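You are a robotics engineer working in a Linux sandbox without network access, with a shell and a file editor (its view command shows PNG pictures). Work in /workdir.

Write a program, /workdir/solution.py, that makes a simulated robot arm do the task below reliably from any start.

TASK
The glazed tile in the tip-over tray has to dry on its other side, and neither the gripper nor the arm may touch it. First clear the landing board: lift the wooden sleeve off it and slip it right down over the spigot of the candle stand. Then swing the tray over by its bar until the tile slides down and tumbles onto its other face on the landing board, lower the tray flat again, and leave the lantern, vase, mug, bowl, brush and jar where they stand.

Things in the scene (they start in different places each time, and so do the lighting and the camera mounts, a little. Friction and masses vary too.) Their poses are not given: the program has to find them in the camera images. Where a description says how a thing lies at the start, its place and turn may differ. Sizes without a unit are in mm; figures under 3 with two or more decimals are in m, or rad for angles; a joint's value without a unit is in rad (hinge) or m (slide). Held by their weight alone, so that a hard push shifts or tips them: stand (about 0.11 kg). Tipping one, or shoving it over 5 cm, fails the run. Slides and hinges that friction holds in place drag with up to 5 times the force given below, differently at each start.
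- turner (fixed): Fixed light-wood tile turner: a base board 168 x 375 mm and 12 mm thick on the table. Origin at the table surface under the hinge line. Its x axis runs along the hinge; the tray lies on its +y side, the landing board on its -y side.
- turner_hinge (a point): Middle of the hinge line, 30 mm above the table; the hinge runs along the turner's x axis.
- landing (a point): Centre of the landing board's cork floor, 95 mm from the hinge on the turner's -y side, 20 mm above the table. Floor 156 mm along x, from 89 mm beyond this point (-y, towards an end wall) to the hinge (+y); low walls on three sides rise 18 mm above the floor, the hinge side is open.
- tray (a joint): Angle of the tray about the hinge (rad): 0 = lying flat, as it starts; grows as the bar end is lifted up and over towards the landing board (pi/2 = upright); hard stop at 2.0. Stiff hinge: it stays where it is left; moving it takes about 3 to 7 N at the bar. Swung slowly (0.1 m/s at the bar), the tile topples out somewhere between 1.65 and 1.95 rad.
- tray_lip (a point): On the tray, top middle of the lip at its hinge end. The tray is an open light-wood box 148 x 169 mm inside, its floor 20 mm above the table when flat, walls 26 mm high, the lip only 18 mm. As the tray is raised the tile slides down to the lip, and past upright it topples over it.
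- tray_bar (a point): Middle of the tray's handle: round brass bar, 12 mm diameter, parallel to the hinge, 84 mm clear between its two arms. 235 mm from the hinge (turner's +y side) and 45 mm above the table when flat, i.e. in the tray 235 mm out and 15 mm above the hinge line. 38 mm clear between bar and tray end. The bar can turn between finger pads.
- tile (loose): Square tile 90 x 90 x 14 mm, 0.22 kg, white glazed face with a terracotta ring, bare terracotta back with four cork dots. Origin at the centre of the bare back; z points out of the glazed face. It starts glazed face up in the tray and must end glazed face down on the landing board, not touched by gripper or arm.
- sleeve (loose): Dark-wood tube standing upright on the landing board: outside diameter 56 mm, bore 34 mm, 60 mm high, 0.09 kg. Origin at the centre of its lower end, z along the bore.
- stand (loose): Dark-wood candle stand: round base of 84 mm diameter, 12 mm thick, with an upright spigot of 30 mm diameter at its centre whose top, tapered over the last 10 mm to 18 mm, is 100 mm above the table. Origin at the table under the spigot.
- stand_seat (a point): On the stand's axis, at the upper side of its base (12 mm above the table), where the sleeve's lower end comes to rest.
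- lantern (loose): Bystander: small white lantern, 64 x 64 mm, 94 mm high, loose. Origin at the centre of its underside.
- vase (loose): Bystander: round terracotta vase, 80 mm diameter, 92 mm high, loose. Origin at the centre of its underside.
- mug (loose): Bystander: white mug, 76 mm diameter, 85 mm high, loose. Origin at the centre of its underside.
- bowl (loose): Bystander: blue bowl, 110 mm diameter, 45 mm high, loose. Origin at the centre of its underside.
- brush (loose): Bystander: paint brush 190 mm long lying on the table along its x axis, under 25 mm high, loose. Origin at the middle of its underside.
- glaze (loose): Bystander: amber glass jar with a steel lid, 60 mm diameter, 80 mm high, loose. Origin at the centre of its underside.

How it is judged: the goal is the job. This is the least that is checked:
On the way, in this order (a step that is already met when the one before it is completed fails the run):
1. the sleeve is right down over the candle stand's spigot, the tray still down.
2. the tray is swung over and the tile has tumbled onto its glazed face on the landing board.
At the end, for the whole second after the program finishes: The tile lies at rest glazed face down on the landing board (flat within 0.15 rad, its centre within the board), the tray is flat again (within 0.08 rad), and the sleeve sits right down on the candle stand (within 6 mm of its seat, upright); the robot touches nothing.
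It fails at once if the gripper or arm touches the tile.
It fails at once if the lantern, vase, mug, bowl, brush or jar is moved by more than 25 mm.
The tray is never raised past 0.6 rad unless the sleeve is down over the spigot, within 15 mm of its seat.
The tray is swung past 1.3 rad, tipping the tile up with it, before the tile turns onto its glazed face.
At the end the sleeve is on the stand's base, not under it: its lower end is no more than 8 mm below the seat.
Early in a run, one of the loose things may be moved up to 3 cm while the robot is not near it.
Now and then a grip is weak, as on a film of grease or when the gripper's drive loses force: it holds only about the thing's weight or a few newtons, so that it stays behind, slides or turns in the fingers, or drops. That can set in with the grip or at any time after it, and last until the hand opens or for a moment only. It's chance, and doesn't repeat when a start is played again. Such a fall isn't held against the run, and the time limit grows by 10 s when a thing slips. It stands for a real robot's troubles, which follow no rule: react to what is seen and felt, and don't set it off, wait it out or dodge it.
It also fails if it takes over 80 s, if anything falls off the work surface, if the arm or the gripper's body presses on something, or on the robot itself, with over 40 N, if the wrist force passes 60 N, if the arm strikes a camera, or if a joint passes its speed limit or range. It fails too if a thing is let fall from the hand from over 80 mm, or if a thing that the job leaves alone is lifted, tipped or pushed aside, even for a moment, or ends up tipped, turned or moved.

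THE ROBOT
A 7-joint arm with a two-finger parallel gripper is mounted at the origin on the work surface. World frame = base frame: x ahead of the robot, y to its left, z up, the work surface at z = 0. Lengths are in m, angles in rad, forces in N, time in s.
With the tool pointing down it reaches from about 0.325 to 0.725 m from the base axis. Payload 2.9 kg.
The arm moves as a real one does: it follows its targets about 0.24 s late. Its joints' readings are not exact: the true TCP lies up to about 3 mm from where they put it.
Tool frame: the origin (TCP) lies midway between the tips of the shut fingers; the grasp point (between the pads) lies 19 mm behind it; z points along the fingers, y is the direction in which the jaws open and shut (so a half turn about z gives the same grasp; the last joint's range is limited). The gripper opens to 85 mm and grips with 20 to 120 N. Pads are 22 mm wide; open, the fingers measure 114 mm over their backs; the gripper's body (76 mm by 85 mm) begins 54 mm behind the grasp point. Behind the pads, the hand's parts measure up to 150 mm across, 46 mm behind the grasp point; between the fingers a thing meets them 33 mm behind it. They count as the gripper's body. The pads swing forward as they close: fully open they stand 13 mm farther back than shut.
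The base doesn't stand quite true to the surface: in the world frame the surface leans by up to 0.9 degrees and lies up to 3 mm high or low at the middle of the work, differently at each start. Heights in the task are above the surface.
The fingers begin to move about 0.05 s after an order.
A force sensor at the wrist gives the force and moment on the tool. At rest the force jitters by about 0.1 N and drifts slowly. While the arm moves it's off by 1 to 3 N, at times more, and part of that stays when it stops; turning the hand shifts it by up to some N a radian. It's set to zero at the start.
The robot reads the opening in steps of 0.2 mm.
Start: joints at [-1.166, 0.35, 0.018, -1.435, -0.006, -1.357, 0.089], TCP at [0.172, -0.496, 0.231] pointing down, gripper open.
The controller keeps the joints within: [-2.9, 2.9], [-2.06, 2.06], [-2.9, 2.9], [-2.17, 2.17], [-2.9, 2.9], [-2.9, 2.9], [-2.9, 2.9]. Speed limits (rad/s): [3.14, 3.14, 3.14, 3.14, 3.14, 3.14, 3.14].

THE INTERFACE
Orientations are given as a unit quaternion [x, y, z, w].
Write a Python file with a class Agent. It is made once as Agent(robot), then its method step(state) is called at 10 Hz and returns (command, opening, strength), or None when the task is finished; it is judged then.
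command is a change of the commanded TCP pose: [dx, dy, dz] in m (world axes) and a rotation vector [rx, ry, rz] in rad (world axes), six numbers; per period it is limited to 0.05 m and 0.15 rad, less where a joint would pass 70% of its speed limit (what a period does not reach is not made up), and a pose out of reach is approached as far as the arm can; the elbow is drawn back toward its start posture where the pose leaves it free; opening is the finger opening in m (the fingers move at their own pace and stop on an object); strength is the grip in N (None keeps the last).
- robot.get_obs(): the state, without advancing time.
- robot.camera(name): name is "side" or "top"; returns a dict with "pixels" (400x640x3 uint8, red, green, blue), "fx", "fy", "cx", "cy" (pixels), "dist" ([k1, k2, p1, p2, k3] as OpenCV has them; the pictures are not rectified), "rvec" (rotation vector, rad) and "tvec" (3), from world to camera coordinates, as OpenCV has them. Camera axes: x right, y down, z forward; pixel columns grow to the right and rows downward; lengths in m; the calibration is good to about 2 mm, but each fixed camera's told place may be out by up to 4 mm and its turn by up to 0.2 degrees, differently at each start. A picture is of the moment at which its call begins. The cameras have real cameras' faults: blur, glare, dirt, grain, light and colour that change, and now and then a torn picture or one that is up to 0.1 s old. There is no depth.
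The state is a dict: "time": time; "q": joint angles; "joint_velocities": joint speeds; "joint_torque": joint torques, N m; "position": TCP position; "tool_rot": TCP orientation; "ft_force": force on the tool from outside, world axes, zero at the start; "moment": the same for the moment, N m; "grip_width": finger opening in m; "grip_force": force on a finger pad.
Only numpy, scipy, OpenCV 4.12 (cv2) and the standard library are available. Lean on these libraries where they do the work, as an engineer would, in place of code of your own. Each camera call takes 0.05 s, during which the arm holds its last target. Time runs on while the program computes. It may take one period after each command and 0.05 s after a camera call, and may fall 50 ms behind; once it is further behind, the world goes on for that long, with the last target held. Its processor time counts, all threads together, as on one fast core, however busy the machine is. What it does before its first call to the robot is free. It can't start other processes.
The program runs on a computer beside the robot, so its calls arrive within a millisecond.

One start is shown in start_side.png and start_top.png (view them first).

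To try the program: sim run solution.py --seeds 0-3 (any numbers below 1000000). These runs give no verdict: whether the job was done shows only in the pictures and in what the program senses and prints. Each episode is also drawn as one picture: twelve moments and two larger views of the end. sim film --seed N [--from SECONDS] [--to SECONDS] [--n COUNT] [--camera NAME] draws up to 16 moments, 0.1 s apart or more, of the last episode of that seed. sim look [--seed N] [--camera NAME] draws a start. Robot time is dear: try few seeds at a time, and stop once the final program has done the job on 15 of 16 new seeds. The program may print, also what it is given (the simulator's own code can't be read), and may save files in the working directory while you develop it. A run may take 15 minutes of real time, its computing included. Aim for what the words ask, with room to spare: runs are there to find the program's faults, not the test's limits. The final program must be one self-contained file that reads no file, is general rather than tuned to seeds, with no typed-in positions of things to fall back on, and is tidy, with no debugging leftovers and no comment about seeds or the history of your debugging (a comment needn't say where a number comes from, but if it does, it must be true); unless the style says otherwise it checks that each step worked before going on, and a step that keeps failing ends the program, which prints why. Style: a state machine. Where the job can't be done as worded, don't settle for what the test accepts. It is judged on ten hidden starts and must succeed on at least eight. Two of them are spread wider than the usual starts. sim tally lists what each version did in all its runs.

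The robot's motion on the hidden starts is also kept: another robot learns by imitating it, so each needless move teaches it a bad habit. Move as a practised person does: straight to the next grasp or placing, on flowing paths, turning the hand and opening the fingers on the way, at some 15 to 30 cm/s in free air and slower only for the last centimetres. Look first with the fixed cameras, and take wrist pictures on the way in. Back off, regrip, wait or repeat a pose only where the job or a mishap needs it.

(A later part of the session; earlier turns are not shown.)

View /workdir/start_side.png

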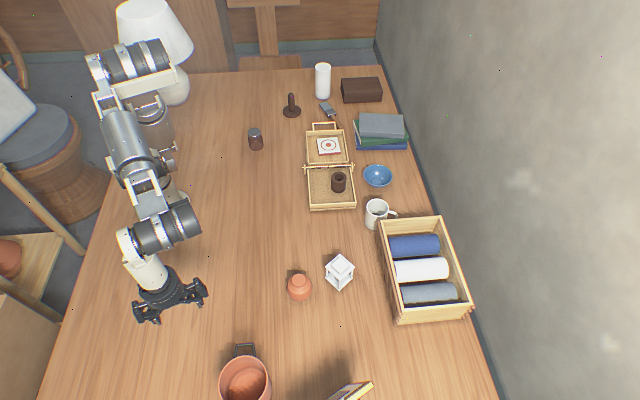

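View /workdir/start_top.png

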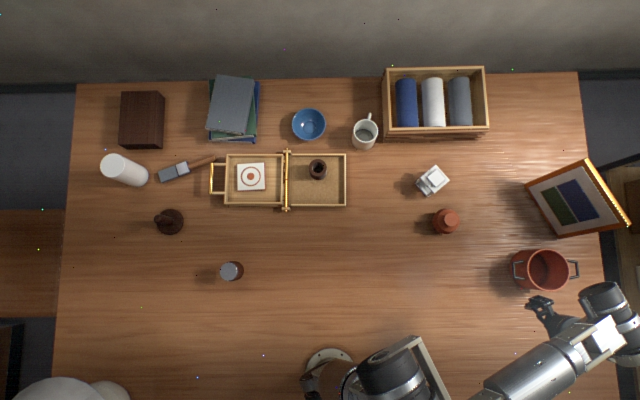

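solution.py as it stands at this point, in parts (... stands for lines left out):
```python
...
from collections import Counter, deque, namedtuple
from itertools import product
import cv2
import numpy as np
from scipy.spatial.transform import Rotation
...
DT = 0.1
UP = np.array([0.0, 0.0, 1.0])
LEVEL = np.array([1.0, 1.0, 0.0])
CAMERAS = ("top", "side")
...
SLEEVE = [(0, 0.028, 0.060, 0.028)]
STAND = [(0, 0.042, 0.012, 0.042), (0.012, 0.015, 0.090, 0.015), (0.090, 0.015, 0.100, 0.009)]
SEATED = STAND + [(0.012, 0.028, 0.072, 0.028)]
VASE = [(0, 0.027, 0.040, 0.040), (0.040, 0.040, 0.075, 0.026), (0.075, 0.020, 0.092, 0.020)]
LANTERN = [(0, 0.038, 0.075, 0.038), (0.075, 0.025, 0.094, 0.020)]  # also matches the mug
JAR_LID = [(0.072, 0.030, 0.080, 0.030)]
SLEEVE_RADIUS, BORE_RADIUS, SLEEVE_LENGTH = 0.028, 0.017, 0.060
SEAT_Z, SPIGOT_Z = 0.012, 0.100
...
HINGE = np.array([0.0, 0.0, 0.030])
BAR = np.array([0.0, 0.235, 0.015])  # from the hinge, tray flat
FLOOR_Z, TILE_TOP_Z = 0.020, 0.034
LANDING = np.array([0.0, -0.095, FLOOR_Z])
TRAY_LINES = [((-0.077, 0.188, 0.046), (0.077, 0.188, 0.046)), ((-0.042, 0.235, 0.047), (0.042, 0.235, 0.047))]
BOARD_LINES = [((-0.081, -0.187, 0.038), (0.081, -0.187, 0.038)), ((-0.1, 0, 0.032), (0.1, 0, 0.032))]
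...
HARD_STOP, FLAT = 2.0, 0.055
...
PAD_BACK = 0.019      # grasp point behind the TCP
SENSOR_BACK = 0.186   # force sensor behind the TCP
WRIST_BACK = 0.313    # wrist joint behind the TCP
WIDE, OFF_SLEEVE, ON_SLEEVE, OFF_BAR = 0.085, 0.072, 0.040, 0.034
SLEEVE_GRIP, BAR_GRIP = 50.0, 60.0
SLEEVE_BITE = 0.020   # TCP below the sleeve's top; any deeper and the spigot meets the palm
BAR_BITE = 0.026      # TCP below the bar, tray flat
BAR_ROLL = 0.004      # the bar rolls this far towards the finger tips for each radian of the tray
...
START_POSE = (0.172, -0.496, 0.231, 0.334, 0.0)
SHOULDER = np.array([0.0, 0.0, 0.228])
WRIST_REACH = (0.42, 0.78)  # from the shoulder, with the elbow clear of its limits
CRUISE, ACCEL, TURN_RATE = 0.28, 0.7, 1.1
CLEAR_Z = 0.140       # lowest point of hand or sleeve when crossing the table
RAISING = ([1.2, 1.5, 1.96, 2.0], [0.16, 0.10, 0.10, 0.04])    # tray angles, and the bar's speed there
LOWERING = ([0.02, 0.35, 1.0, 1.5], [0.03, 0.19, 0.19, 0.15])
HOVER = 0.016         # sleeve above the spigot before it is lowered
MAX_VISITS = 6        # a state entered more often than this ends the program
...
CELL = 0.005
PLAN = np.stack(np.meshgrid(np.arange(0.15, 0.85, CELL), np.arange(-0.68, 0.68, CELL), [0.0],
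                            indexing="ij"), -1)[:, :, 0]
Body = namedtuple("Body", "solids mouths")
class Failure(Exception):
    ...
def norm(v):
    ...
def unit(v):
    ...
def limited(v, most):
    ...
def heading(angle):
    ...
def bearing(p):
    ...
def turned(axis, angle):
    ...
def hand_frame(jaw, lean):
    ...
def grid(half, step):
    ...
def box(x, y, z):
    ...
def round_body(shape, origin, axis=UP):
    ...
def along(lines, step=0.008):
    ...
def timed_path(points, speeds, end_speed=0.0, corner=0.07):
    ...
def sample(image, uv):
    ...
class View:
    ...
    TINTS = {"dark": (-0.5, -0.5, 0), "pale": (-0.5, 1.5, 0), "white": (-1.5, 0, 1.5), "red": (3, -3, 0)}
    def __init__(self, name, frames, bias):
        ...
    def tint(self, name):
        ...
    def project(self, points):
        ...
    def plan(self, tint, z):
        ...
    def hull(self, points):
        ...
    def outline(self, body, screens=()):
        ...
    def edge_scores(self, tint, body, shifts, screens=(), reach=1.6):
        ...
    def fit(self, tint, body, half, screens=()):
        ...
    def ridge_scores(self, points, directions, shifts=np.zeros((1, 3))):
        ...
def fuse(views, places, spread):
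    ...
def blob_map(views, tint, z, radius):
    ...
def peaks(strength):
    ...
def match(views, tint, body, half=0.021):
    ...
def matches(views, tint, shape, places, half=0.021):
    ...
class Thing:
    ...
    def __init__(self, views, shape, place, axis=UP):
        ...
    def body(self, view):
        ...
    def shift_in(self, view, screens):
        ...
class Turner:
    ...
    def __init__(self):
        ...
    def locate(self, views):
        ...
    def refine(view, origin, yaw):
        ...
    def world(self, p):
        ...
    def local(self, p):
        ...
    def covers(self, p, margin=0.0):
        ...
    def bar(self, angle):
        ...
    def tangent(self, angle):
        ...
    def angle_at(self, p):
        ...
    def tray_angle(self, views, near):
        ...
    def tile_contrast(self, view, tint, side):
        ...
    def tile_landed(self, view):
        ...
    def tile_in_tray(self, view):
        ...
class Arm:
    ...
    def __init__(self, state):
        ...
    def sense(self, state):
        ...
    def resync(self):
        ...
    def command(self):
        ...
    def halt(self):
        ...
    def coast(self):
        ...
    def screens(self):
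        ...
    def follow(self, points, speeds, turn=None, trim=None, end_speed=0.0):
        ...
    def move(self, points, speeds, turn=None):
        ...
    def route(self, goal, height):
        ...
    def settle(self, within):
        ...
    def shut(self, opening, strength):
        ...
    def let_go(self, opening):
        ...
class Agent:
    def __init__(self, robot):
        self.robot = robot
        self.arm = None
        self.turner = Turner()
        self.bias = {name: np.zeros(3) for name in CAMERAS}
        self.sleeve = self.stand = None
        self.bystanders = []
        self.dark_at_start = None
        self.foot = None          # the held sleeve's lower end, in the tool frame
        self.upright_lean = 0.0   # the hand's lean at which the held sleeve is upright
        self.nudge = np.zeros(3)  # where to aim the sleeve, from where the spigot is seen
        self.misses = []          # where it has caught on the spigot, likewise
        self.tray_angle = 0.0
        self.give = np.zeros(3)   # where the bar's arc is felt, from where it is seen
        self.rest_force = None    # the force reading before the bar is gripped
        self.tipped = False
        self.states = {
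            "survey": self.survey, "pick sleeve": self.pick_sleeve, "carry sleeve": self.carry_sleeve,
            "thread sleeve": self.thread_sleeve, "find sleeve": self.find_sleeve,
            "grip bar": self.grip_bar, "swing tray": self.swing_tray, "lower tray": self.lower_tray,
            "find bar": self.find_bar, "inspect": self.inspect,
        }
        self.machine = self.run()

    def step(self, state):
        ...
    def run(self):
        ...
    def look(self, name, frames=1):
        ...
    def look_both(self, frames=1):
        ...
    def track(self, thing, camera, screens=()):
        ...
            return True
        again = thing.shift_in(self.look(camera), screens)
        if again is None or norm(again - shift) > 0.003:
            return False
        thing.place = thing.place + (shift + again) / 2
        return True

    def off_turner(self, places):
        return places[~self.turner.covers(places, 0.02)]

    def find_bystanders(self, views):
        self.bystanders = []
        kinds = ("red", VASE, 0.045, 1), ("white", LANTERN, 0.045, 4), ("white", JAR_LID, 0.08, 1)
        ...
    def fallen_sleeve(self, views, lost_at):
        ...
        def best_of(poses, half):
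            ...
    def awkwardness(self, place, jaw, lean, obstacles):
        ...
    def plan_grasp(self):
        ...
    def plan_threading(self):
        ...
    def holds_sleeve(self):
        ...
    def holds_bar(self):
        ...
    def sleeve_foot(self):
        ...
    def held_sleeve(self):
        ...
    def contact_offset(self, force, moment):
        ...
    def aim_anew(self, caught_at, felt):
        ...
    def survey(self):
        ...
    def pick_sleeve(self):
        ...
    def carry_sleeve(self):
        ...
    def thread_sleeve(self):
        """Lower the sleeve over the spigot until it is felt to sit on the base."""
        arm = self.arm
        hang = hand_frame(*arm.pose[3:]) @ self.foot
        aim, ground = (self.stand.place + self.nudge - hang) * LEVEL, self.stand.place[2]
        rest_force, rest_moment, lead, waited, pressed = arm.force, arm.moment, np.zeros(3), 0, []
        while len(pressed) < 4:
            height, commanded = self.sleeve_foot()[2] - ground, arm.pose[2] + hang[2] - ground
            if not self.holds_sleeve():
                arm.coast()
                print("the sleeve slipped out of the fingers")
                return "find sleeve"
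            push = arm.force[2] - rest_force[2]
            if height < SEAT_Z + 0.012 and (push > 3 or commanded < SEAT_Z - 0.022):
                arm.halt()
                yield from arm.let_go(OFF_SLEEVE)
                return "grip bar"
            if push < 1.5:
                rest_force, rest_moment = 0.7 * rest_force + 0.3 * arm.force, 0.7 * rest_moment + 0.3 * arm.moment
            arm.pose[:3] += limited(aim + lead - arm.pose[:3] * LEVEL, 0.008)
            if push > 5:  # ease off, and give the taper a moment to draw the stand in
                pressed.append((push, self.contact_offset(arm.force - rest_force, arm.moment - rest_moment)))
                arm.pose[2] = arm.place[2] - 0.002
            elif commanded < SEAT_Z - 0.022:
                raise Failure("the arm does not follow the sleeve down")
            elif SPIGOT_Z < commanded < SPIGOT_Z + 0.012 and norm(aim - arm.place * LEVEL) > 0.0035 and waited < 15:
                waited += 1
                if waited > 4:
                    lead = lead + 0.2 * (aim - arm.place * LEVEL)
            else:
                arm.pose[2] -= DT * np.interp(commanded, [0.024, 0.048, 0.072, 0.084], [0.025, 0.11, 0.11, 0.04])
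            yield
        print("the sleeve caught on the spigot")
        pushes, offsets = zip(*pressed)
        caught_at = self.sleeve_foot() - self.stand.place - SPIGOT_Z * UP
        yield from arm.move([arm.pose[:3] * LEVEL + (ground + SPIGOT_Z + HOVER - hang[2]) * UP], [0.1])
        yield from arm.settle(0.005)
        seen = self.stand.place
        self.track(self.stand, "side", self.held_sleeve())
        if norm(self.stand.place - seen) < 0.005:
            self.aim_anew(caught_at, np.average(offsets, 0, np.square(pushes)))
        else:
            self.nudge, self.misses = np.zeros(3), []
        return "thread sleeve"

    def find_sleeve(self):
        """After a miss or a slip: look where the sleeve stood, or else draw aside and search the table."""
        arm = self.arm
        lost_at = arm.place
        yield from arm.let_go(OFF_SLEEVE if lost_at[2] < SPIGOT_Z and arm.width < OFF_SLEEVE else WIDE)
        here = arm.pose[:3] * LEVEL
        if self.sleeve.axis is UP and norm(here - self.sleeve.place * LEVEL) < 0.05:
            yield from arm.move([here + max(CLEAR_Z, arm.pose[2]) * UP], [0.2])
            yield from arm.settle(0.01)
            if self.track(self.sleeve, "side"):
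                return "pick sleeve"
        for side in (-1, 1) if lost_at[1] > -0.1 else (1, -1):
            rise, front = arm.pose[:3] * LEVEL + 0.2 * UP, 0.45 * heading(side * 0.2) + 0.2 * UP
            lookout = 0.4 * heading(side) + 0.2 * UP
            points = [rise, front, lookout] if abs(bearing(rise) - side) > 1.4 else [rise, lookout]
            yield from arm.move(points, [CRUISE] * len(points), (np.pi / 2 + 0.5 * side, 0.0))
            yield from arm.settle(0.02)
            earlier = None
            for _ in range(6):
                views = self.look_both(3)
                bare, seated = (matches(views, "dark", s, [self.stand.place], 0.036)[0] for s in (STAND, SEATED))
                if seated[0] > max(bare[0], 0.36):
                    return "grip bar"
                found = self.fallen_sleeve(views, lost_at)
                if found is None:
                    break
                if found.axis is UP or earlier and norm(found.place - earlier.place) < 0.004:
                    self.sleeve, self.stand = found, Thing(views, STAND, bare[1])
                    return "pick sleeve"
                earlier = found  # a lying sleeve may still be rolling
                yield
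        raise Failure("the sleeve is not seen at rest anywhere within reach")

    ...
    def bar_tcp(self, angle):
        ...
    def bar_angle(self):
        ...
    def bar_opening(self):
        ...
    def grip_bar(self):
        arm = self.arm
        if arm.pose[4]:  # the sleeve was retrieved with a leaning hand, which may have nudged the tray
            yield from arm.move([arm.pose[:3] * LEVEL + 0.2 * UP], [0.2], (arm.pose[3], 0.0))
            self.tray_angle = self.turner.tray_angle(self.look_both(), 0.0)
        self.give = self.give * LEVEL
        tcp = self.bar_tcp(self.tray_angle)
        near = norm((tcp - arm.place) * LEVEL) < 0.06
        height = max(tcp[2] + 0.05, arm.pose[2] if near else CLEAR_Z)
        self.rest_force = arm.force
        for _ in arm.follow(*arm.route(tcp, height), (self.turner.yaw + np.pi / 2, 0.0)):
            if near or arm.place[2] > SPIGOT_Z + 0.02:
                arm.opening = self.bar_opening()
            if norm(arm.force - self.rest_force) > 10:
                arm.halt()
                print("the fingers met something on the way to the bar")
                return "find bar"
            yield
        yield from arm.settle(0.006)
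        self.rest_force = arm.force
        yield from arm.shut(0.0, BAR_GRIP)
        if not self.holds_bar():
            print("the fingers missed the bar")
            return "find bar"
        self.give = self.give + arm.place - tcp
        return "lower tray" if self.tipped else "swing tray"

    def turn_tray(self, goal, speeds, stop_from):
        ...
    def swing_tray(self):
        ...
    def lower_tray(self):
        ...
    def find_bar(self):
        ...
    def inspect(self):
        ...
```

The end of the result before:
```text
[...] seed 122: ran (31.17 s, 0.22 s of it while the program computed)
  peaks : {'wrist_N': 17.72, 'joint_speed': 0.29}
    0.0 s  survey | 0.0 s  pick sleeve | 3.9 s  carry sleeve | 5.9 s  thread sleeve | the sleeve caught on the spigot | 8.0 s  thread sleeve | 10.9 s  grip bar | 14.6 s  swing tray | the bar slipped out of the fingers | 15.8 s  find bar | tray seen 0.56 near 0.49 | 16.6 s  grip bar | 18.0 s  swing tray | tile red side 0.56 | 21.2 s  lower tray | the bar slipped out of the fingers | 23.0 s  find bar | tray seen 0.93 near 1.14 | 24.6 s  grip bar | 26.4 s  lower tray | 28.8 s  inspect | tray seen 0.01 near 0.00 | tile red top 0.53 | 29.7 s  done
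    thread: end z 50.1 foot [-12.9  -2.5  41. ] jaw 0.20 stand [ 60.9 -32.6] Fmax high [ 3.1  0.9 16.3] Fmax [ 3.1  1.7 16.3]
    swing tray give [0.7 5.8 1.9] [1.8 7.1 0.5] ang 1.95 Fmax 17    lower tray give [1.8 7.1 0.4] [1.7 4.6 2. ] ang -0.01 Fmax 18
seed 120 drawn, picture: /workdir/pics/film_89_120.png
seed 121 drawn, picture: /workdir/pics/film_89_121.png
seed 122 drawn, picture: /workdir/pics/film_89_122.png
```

```bash
cd /workdir && cat > t10.py <<'EOF'
import pickle,sys,glob,time,numpy as np,cv2
from solution import *
for f in sorted(glob.glob('data/r*.pkl')):
    d=pickle.load(open(f,'rb')); L=d['log']
    if L[-1].get('stand') is None or 'done' not in d['txt'][-1]: continue
    P=d['pics']; st=L[-1]['stand']; out=''
    for name,pp,p in(('end',P[-2:],st),('start',[P[0],P[3]],next(l['stand'] for l in L if l['stand'] is not None))):
        views=[View(n,[c],d['bias'][n]) for t,n,c in pp]
        t0=time.process_time()
        b,s=(matches(views,'dark',x,[p],.012)[0][0] for x in(STAND,SEATED))
        ring=matches(views,'dark',[(0.012, 0.028, 0.072, 0.028)],[p],.012)[0][0]
        out+=' %s bare %.2f seated %.2f diff %+.2f ring %.2f (%.0fms)'%(name,b,s,s-b,ring,(time.process_time()-t0)*1e3)
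    print(f[5:-4],out)
EOF
python3 t10.py
```

```text
r0  end bare 0.32 seated 0.42 diff +0.09 ring 0.23 (22ms) start bare 0.57 seated 0.49 diff -0.08 ring 0.29 (19ms)
r10  end bare 0.19 seated 0.27 diff +0.08 ring 0.14 (16ms) start bare 0.62 seated 0.52 diff -0.10 ring 0.35 (17ms)
r100  end bare 0.43 seated 0.52 diff +0.09 ring 0.40 (19ms) start bare 0.50 seated 0.47 diff -0.03 ring 0.32 (23ms)
r101  end bare 0.49 seated 0.62 diff +0.13 ring 0.38 (26ms) start bare 0.59 seated 0.55 diff -0.04 ring 0.39 (27ms)
r102  end bare 0.51 seated 0.59 diff +0.08 ring 0.38 (23ms) start bare 0.60 seated 0.56 diff -0.04 ring 0.33 (21ms)
r103  end bare 0.45 seated 0.54 diff +0.09 ring 0.31 (27ms) start bare 0.50 seated 0.44 diff -0.05 ring 0.30 (27ms)
r104  end bare 0.46 seated 0.58 diff +0.12 ring 0.34 (25ms) start bare 0.52 seated 0.51 diff -0.02 ring 0.33 (26ms)
r105  end bare 0.45 seated 0.54 diff +0.09 ring 0.37 (19ms) start bare 0.54 seated 0.49 diff -0.05 ring 0.35 (17ms)
r106  end bare 0.31 seated 0.33 diff +0.02 ring 0.30 (22ms) start bare 0.65 seated 0.57 diff -0.08 ring 0.33 (23ms)
r107  end bare 0.49 seated 0.58 diff +0.09 ring 0.34 (20ms) start bare 0.63 seated 0.53 diff -0.10 ring 0.35 (21ms)
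r108  end bare 0.42 seated 0.46 diff +0.03 ring 0.27 (26ms) start bare 0.53 seated 0.50 diff -0.03 ring 0.37 (27ms)
r109  end bare 0.42 seated 0.52 diff +0.10 ring 0.35 (23ms) start bare 0.55 seated 0.50 diff -0.05 ring 0.34 (24ms)
r11  end bare 0.39 seated 0.45 diff +0.06 ring 0.26 (24ms) start bare 0.40 seated 0.37 diff -0.03 ring 0.21 (24ms)
r110  end bare 0.42 seated 0.53 diff +0.11 ring 0.34 (21ms) start bare 0.57 seated 0.53 diff -0.04 ring 0.37 (27ms)
r113  end bare 0.46 seated 0.50 diff +0.04 ring 0.34 (31ms) start bare 0.61 seated 0.52 diff -0.09 ring 0.35 (22ms)
r114  end bare 0.48 seated 0.55 diff +0.07 ring 0.35 (25ms) start bare 0.55 seated 0.51 diff -0.04 ring 0.31 (25ms)
r115  end bare 0.48 seated 0.60 diff +0.11 ring 0.29 (23ms) start bare 0.60 seated 0.56 diff -0.05 ring 0.38 (26ms)
r116  end bare 0.44 seated 0.55 diff +0.11 ring 0.34 (25ms) start bare 0.59 seated 0.50 diff -0.10 ring 0.29 (24ms)
r117  end bare 0.23 seated 0.30 diff +0.07 ring 0.24 (18ms) start bare 0.61 seated 0.56 diff -0.05 ring 0.35 (26ms)
r118  end bare 0.35 seated 0.43 diff +0.08 ring 0.27 (21ms) start bare 0.47 seated 0.37 diff -0.10 ring 0.24 (24ms)
r119  end bare 0.57 seated 0.64 diff +0.06 ring 0.39 (22ms) start bare 0.65 seated 0.60 diff -0.05 ring 0.36 (22ms)
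r12  end bare 0.48 seated 0.53 diff +0.06 ring 0.36 (21ms) start bare 0.48 seated 0.42 diff -0.05 ring 0.34 (24ms)
r120  end bare 0.44 seated 0.58 diff +0.13 ring 0.45 (23ms) start bare 0.60 seated 0.50 diff -0.10 ring 0.33 (24ms)
r121  end bare 0.29 seated 0.33 diff +0.04 ring 0.32 (23ms) start bare 0.37 seated 0.36 diff -0.01 ring 0.25 (16ms)
r122  end bare 0.41 seated 0.47 diff +0.05 ring 0.37 (21ms) start bare 0.51 seated 0.49 diff -0.01 ring 0.36 (22ms)
r15  end bare 0.24 seated 0.23 diff -0.02 ring 0.25 (22ms) start bare 0.70 seated 0.59 diff -0.12 ring 0.36 (23ms)
r17  end bare 0.29 seated 0.33 diff +0.04 ring 0.18 (23ms) start bare 0.54 seated 0.46 diff -0.08 ring 0.30 (29ms)
r3  end bare 0.39 seated 0.42 diff +0.03 ring 0.32 (25ms) start bare 0.45 seated 0.41 diff -0.04 ring 0.32 (27ms)
r4  end bare 0.44 seated 0.47 diff +0.03 ring 0.36 (26ms) start bare 0.45 seated 0.39 diff -0.06 ring 0.35 (25ms)
r5  end bare 0.51 seated 0.59 diff +0.08 ring 0.36 (22ms) start bare 0.57 seated 0.49 diff -0.08 ring 0.29 (22ms)
r6  end bare 0.40 seated 0.48 diff +0.08 ring 0.37 (24ms) start bare 0.59 seated 0.50 diff -0.09 ring 0.32 (24ms)
r7  end bare 0.51 seated 0.51 diff +0.00 ring 0.35 (24ms) start bare 0.53 seated 0.48 diff -0.05 ring 0.33 (22ms)
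r8  end bare 0.53 seated 0.61 diff +0.08 ring 0.39 (23ms) start bare 0.61 seated 0.56 diff -0.05 ring 0.37 (23ms)
r9  end bare 0.47 seated 0.56 diff +0.09 ring 0.35 (24ms) start bare 0.54 seated 0.50 diff -0.04 ring 0.31 (18ms)
```

```bash
cd /workdir && cat > p.py <<'EOF'
exec(open('ed.py').read())
rep('''            if height < SEAT_Z + 0.012 and (push > 3 or commanded < SEAT_Z - 0.022):
                arm.halt()
                yield from arm.let_go(OFF_SLEEVE)
''','''            on_base = height < SEAT_Z + 0.012 and (push > 3 or commanded < SEAT_Z - 0.022)
            on_base_early = height < SEAT_Z + SLEEVE_BITE + 0.005 and len(pressed) > 1  # slid down in the fingers
            if on_base or on_base_early:
                arm.halt()
                yield from arm.let_go(OFF_SLEEVE)
                self.seat_unseen = True
''')
rep('''        self.tray_angle = 0.0
        self.give''','''        self.seat_unseen = False  # the sleeve was felt to be seated, but not yet looked at
        self.tray_angle = 0.0
        self.give''')
rep('''        for _ in arm.follow(*arm.route(tcp, height), (self.turner.yaw + np.pi / 2, 0.0)):
''','''        for left in arm.follow(*arm.route(tcp, height), (self.turner.yaw + np.pi / 2, 0.0)):
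            if self.seat_unseen and left < 0.1:
                self.seat_unseen = False
                bare, seated = self.stand_scores(self.look_both(), 0.012)
                if bare[0] > max(seated[0] + 0.03, 0.4):
                    arm.coast()
                    print("the spigot is still bare")
                    return "find sleeve"
''')
rep('''bare, seated = (matches(views, "dark", s, [self.stand.place], 0.036)[0] for s in (STAND, SEATED))''','''bare, seated = self.stand_scores(views, 0.036)''')
rep('''    def off_turner(self, places):''','''    def stand_scores(self, views, half):
        """(score, place) of the stand as if it were bare, and as if the sleeve were on it."""
        return [matches(views, "dark", shape, [self.stand.place], half)[0] for shape in (STAND, SEATED)]

    def off_turner(self, places):''')
open('solution.py','w').write(s)
EOF
python3 p.py; awk 'length>120{print FNR": "length}' solution.py; python3 -m pyflakes solution.py; sim run solution.py --seeds 200-203
```

```text
seed 200: ran (25.83 s, 0.18 s of it while the program computed)
  peaks (forces smoothed over 0.04 s; joint_speed as a share of its limit): {'wrist_N': 18.49, 'joint_speed': 0.32}
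  printed:
      0.0 s  survey
      0.0 s  pick sleeve
      4.1 s  carry sleeve
    the sleeve slipped out of the fingers
      4.8 s  find sleeve
      5.4 s  pick sleeve
      7.1 s  carry sleeve
      9.1 s  thread sleeve
     11.6 s  grip bar
     15.7 s  swing tray
     19.7 s  lower tray
     23.5 s  inspect
     24.4 s  done
seed 201: ran (23.88 s, 0.13 s of it while the program computed)
  peaks (forces smoothed over 0.04 s; joint_speed as a share of its limit): {'wrist_N': 18.29, 'joint_speed': 0.25}
  printed:
      0.0 s  survey
      0.0 s  pick sleeve
      3.9 s  carry sleeve
      6.4 s  thread sleeve
      9.0 s  grip bar
     13.7 s  swing tray
     17.7 s  lower tray
     21.6 s  inspect
     22.5 s  done
seed 202: ran (23.03 s, 0.18 s of it while the program computed)
  peaks (forces smoothed over 0.04 s; joint_speed as a share of its limit): {'wrist_N': 20.93, 'joint_speed': 0.22}
  printed:
      0.0 s  survey
      0.0 s  pick sleeve
      3.9 s  carry sleeve
      6.0 s  thread sleeve
      8.7 s  grip bar
     12.8 s  swing tray
     16.8 s  lower tray
     20.7 s  inspect
     21.6 s  done
seed 203: ran (22.92 s, 0.17 s of it while the program computed)
  peaks (forces smoothed over 0.04 s; joint_speed as a share of its limit): {'wrist_N': 21.43, 'joint_speed': 0.22}
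  printed:
      0.0 s  survey
      0.0 s  pick sleeve
      3.9 s  carry sleeve
      6.1 s  thread sleeve
      8.7 s  grip bar
     12.8 s  swing tray
     16.8 s  lower tray
     20.6 s  inspect
     21.5 s  done
seed 200 drawn, picture: /workdir/pics/film_93_200.png
seed 201 drawn, picture: /workdir/pics/film_93_201.png
seed 202 drawn, picture: /workdir/pics/film_93_202.png
seed 203 drawn, picture: /workdir/pics/film_93_203.png
4 run
```

View /workdir/pics/film_93_200.png

```bash
cd /workdir && cat > ends.py <<'EOF'
import sys,glob,cv2,numpy as np
rows=[]
for s in sys.argv[1:]:
    f=sorted(glob.glob('pics/film_*_%s.png'%s),key=lambda f:int(f.split('_')[1]))[-1]; im=cv2.imread(f)
    r=np.hstack([cv2.resize(im[:225,:300],(600,450),interpolation=cv2.INTER_CUBIC),im[675:]]); cv2.putText(r,s,(200,40),0,1.2,(0,255,0),2); rows.append(r)
cv2.imwrite('m.png',np.vstack(rows))
EOF
python3 ends.py 201 202 203
```

View /workdir/m.png

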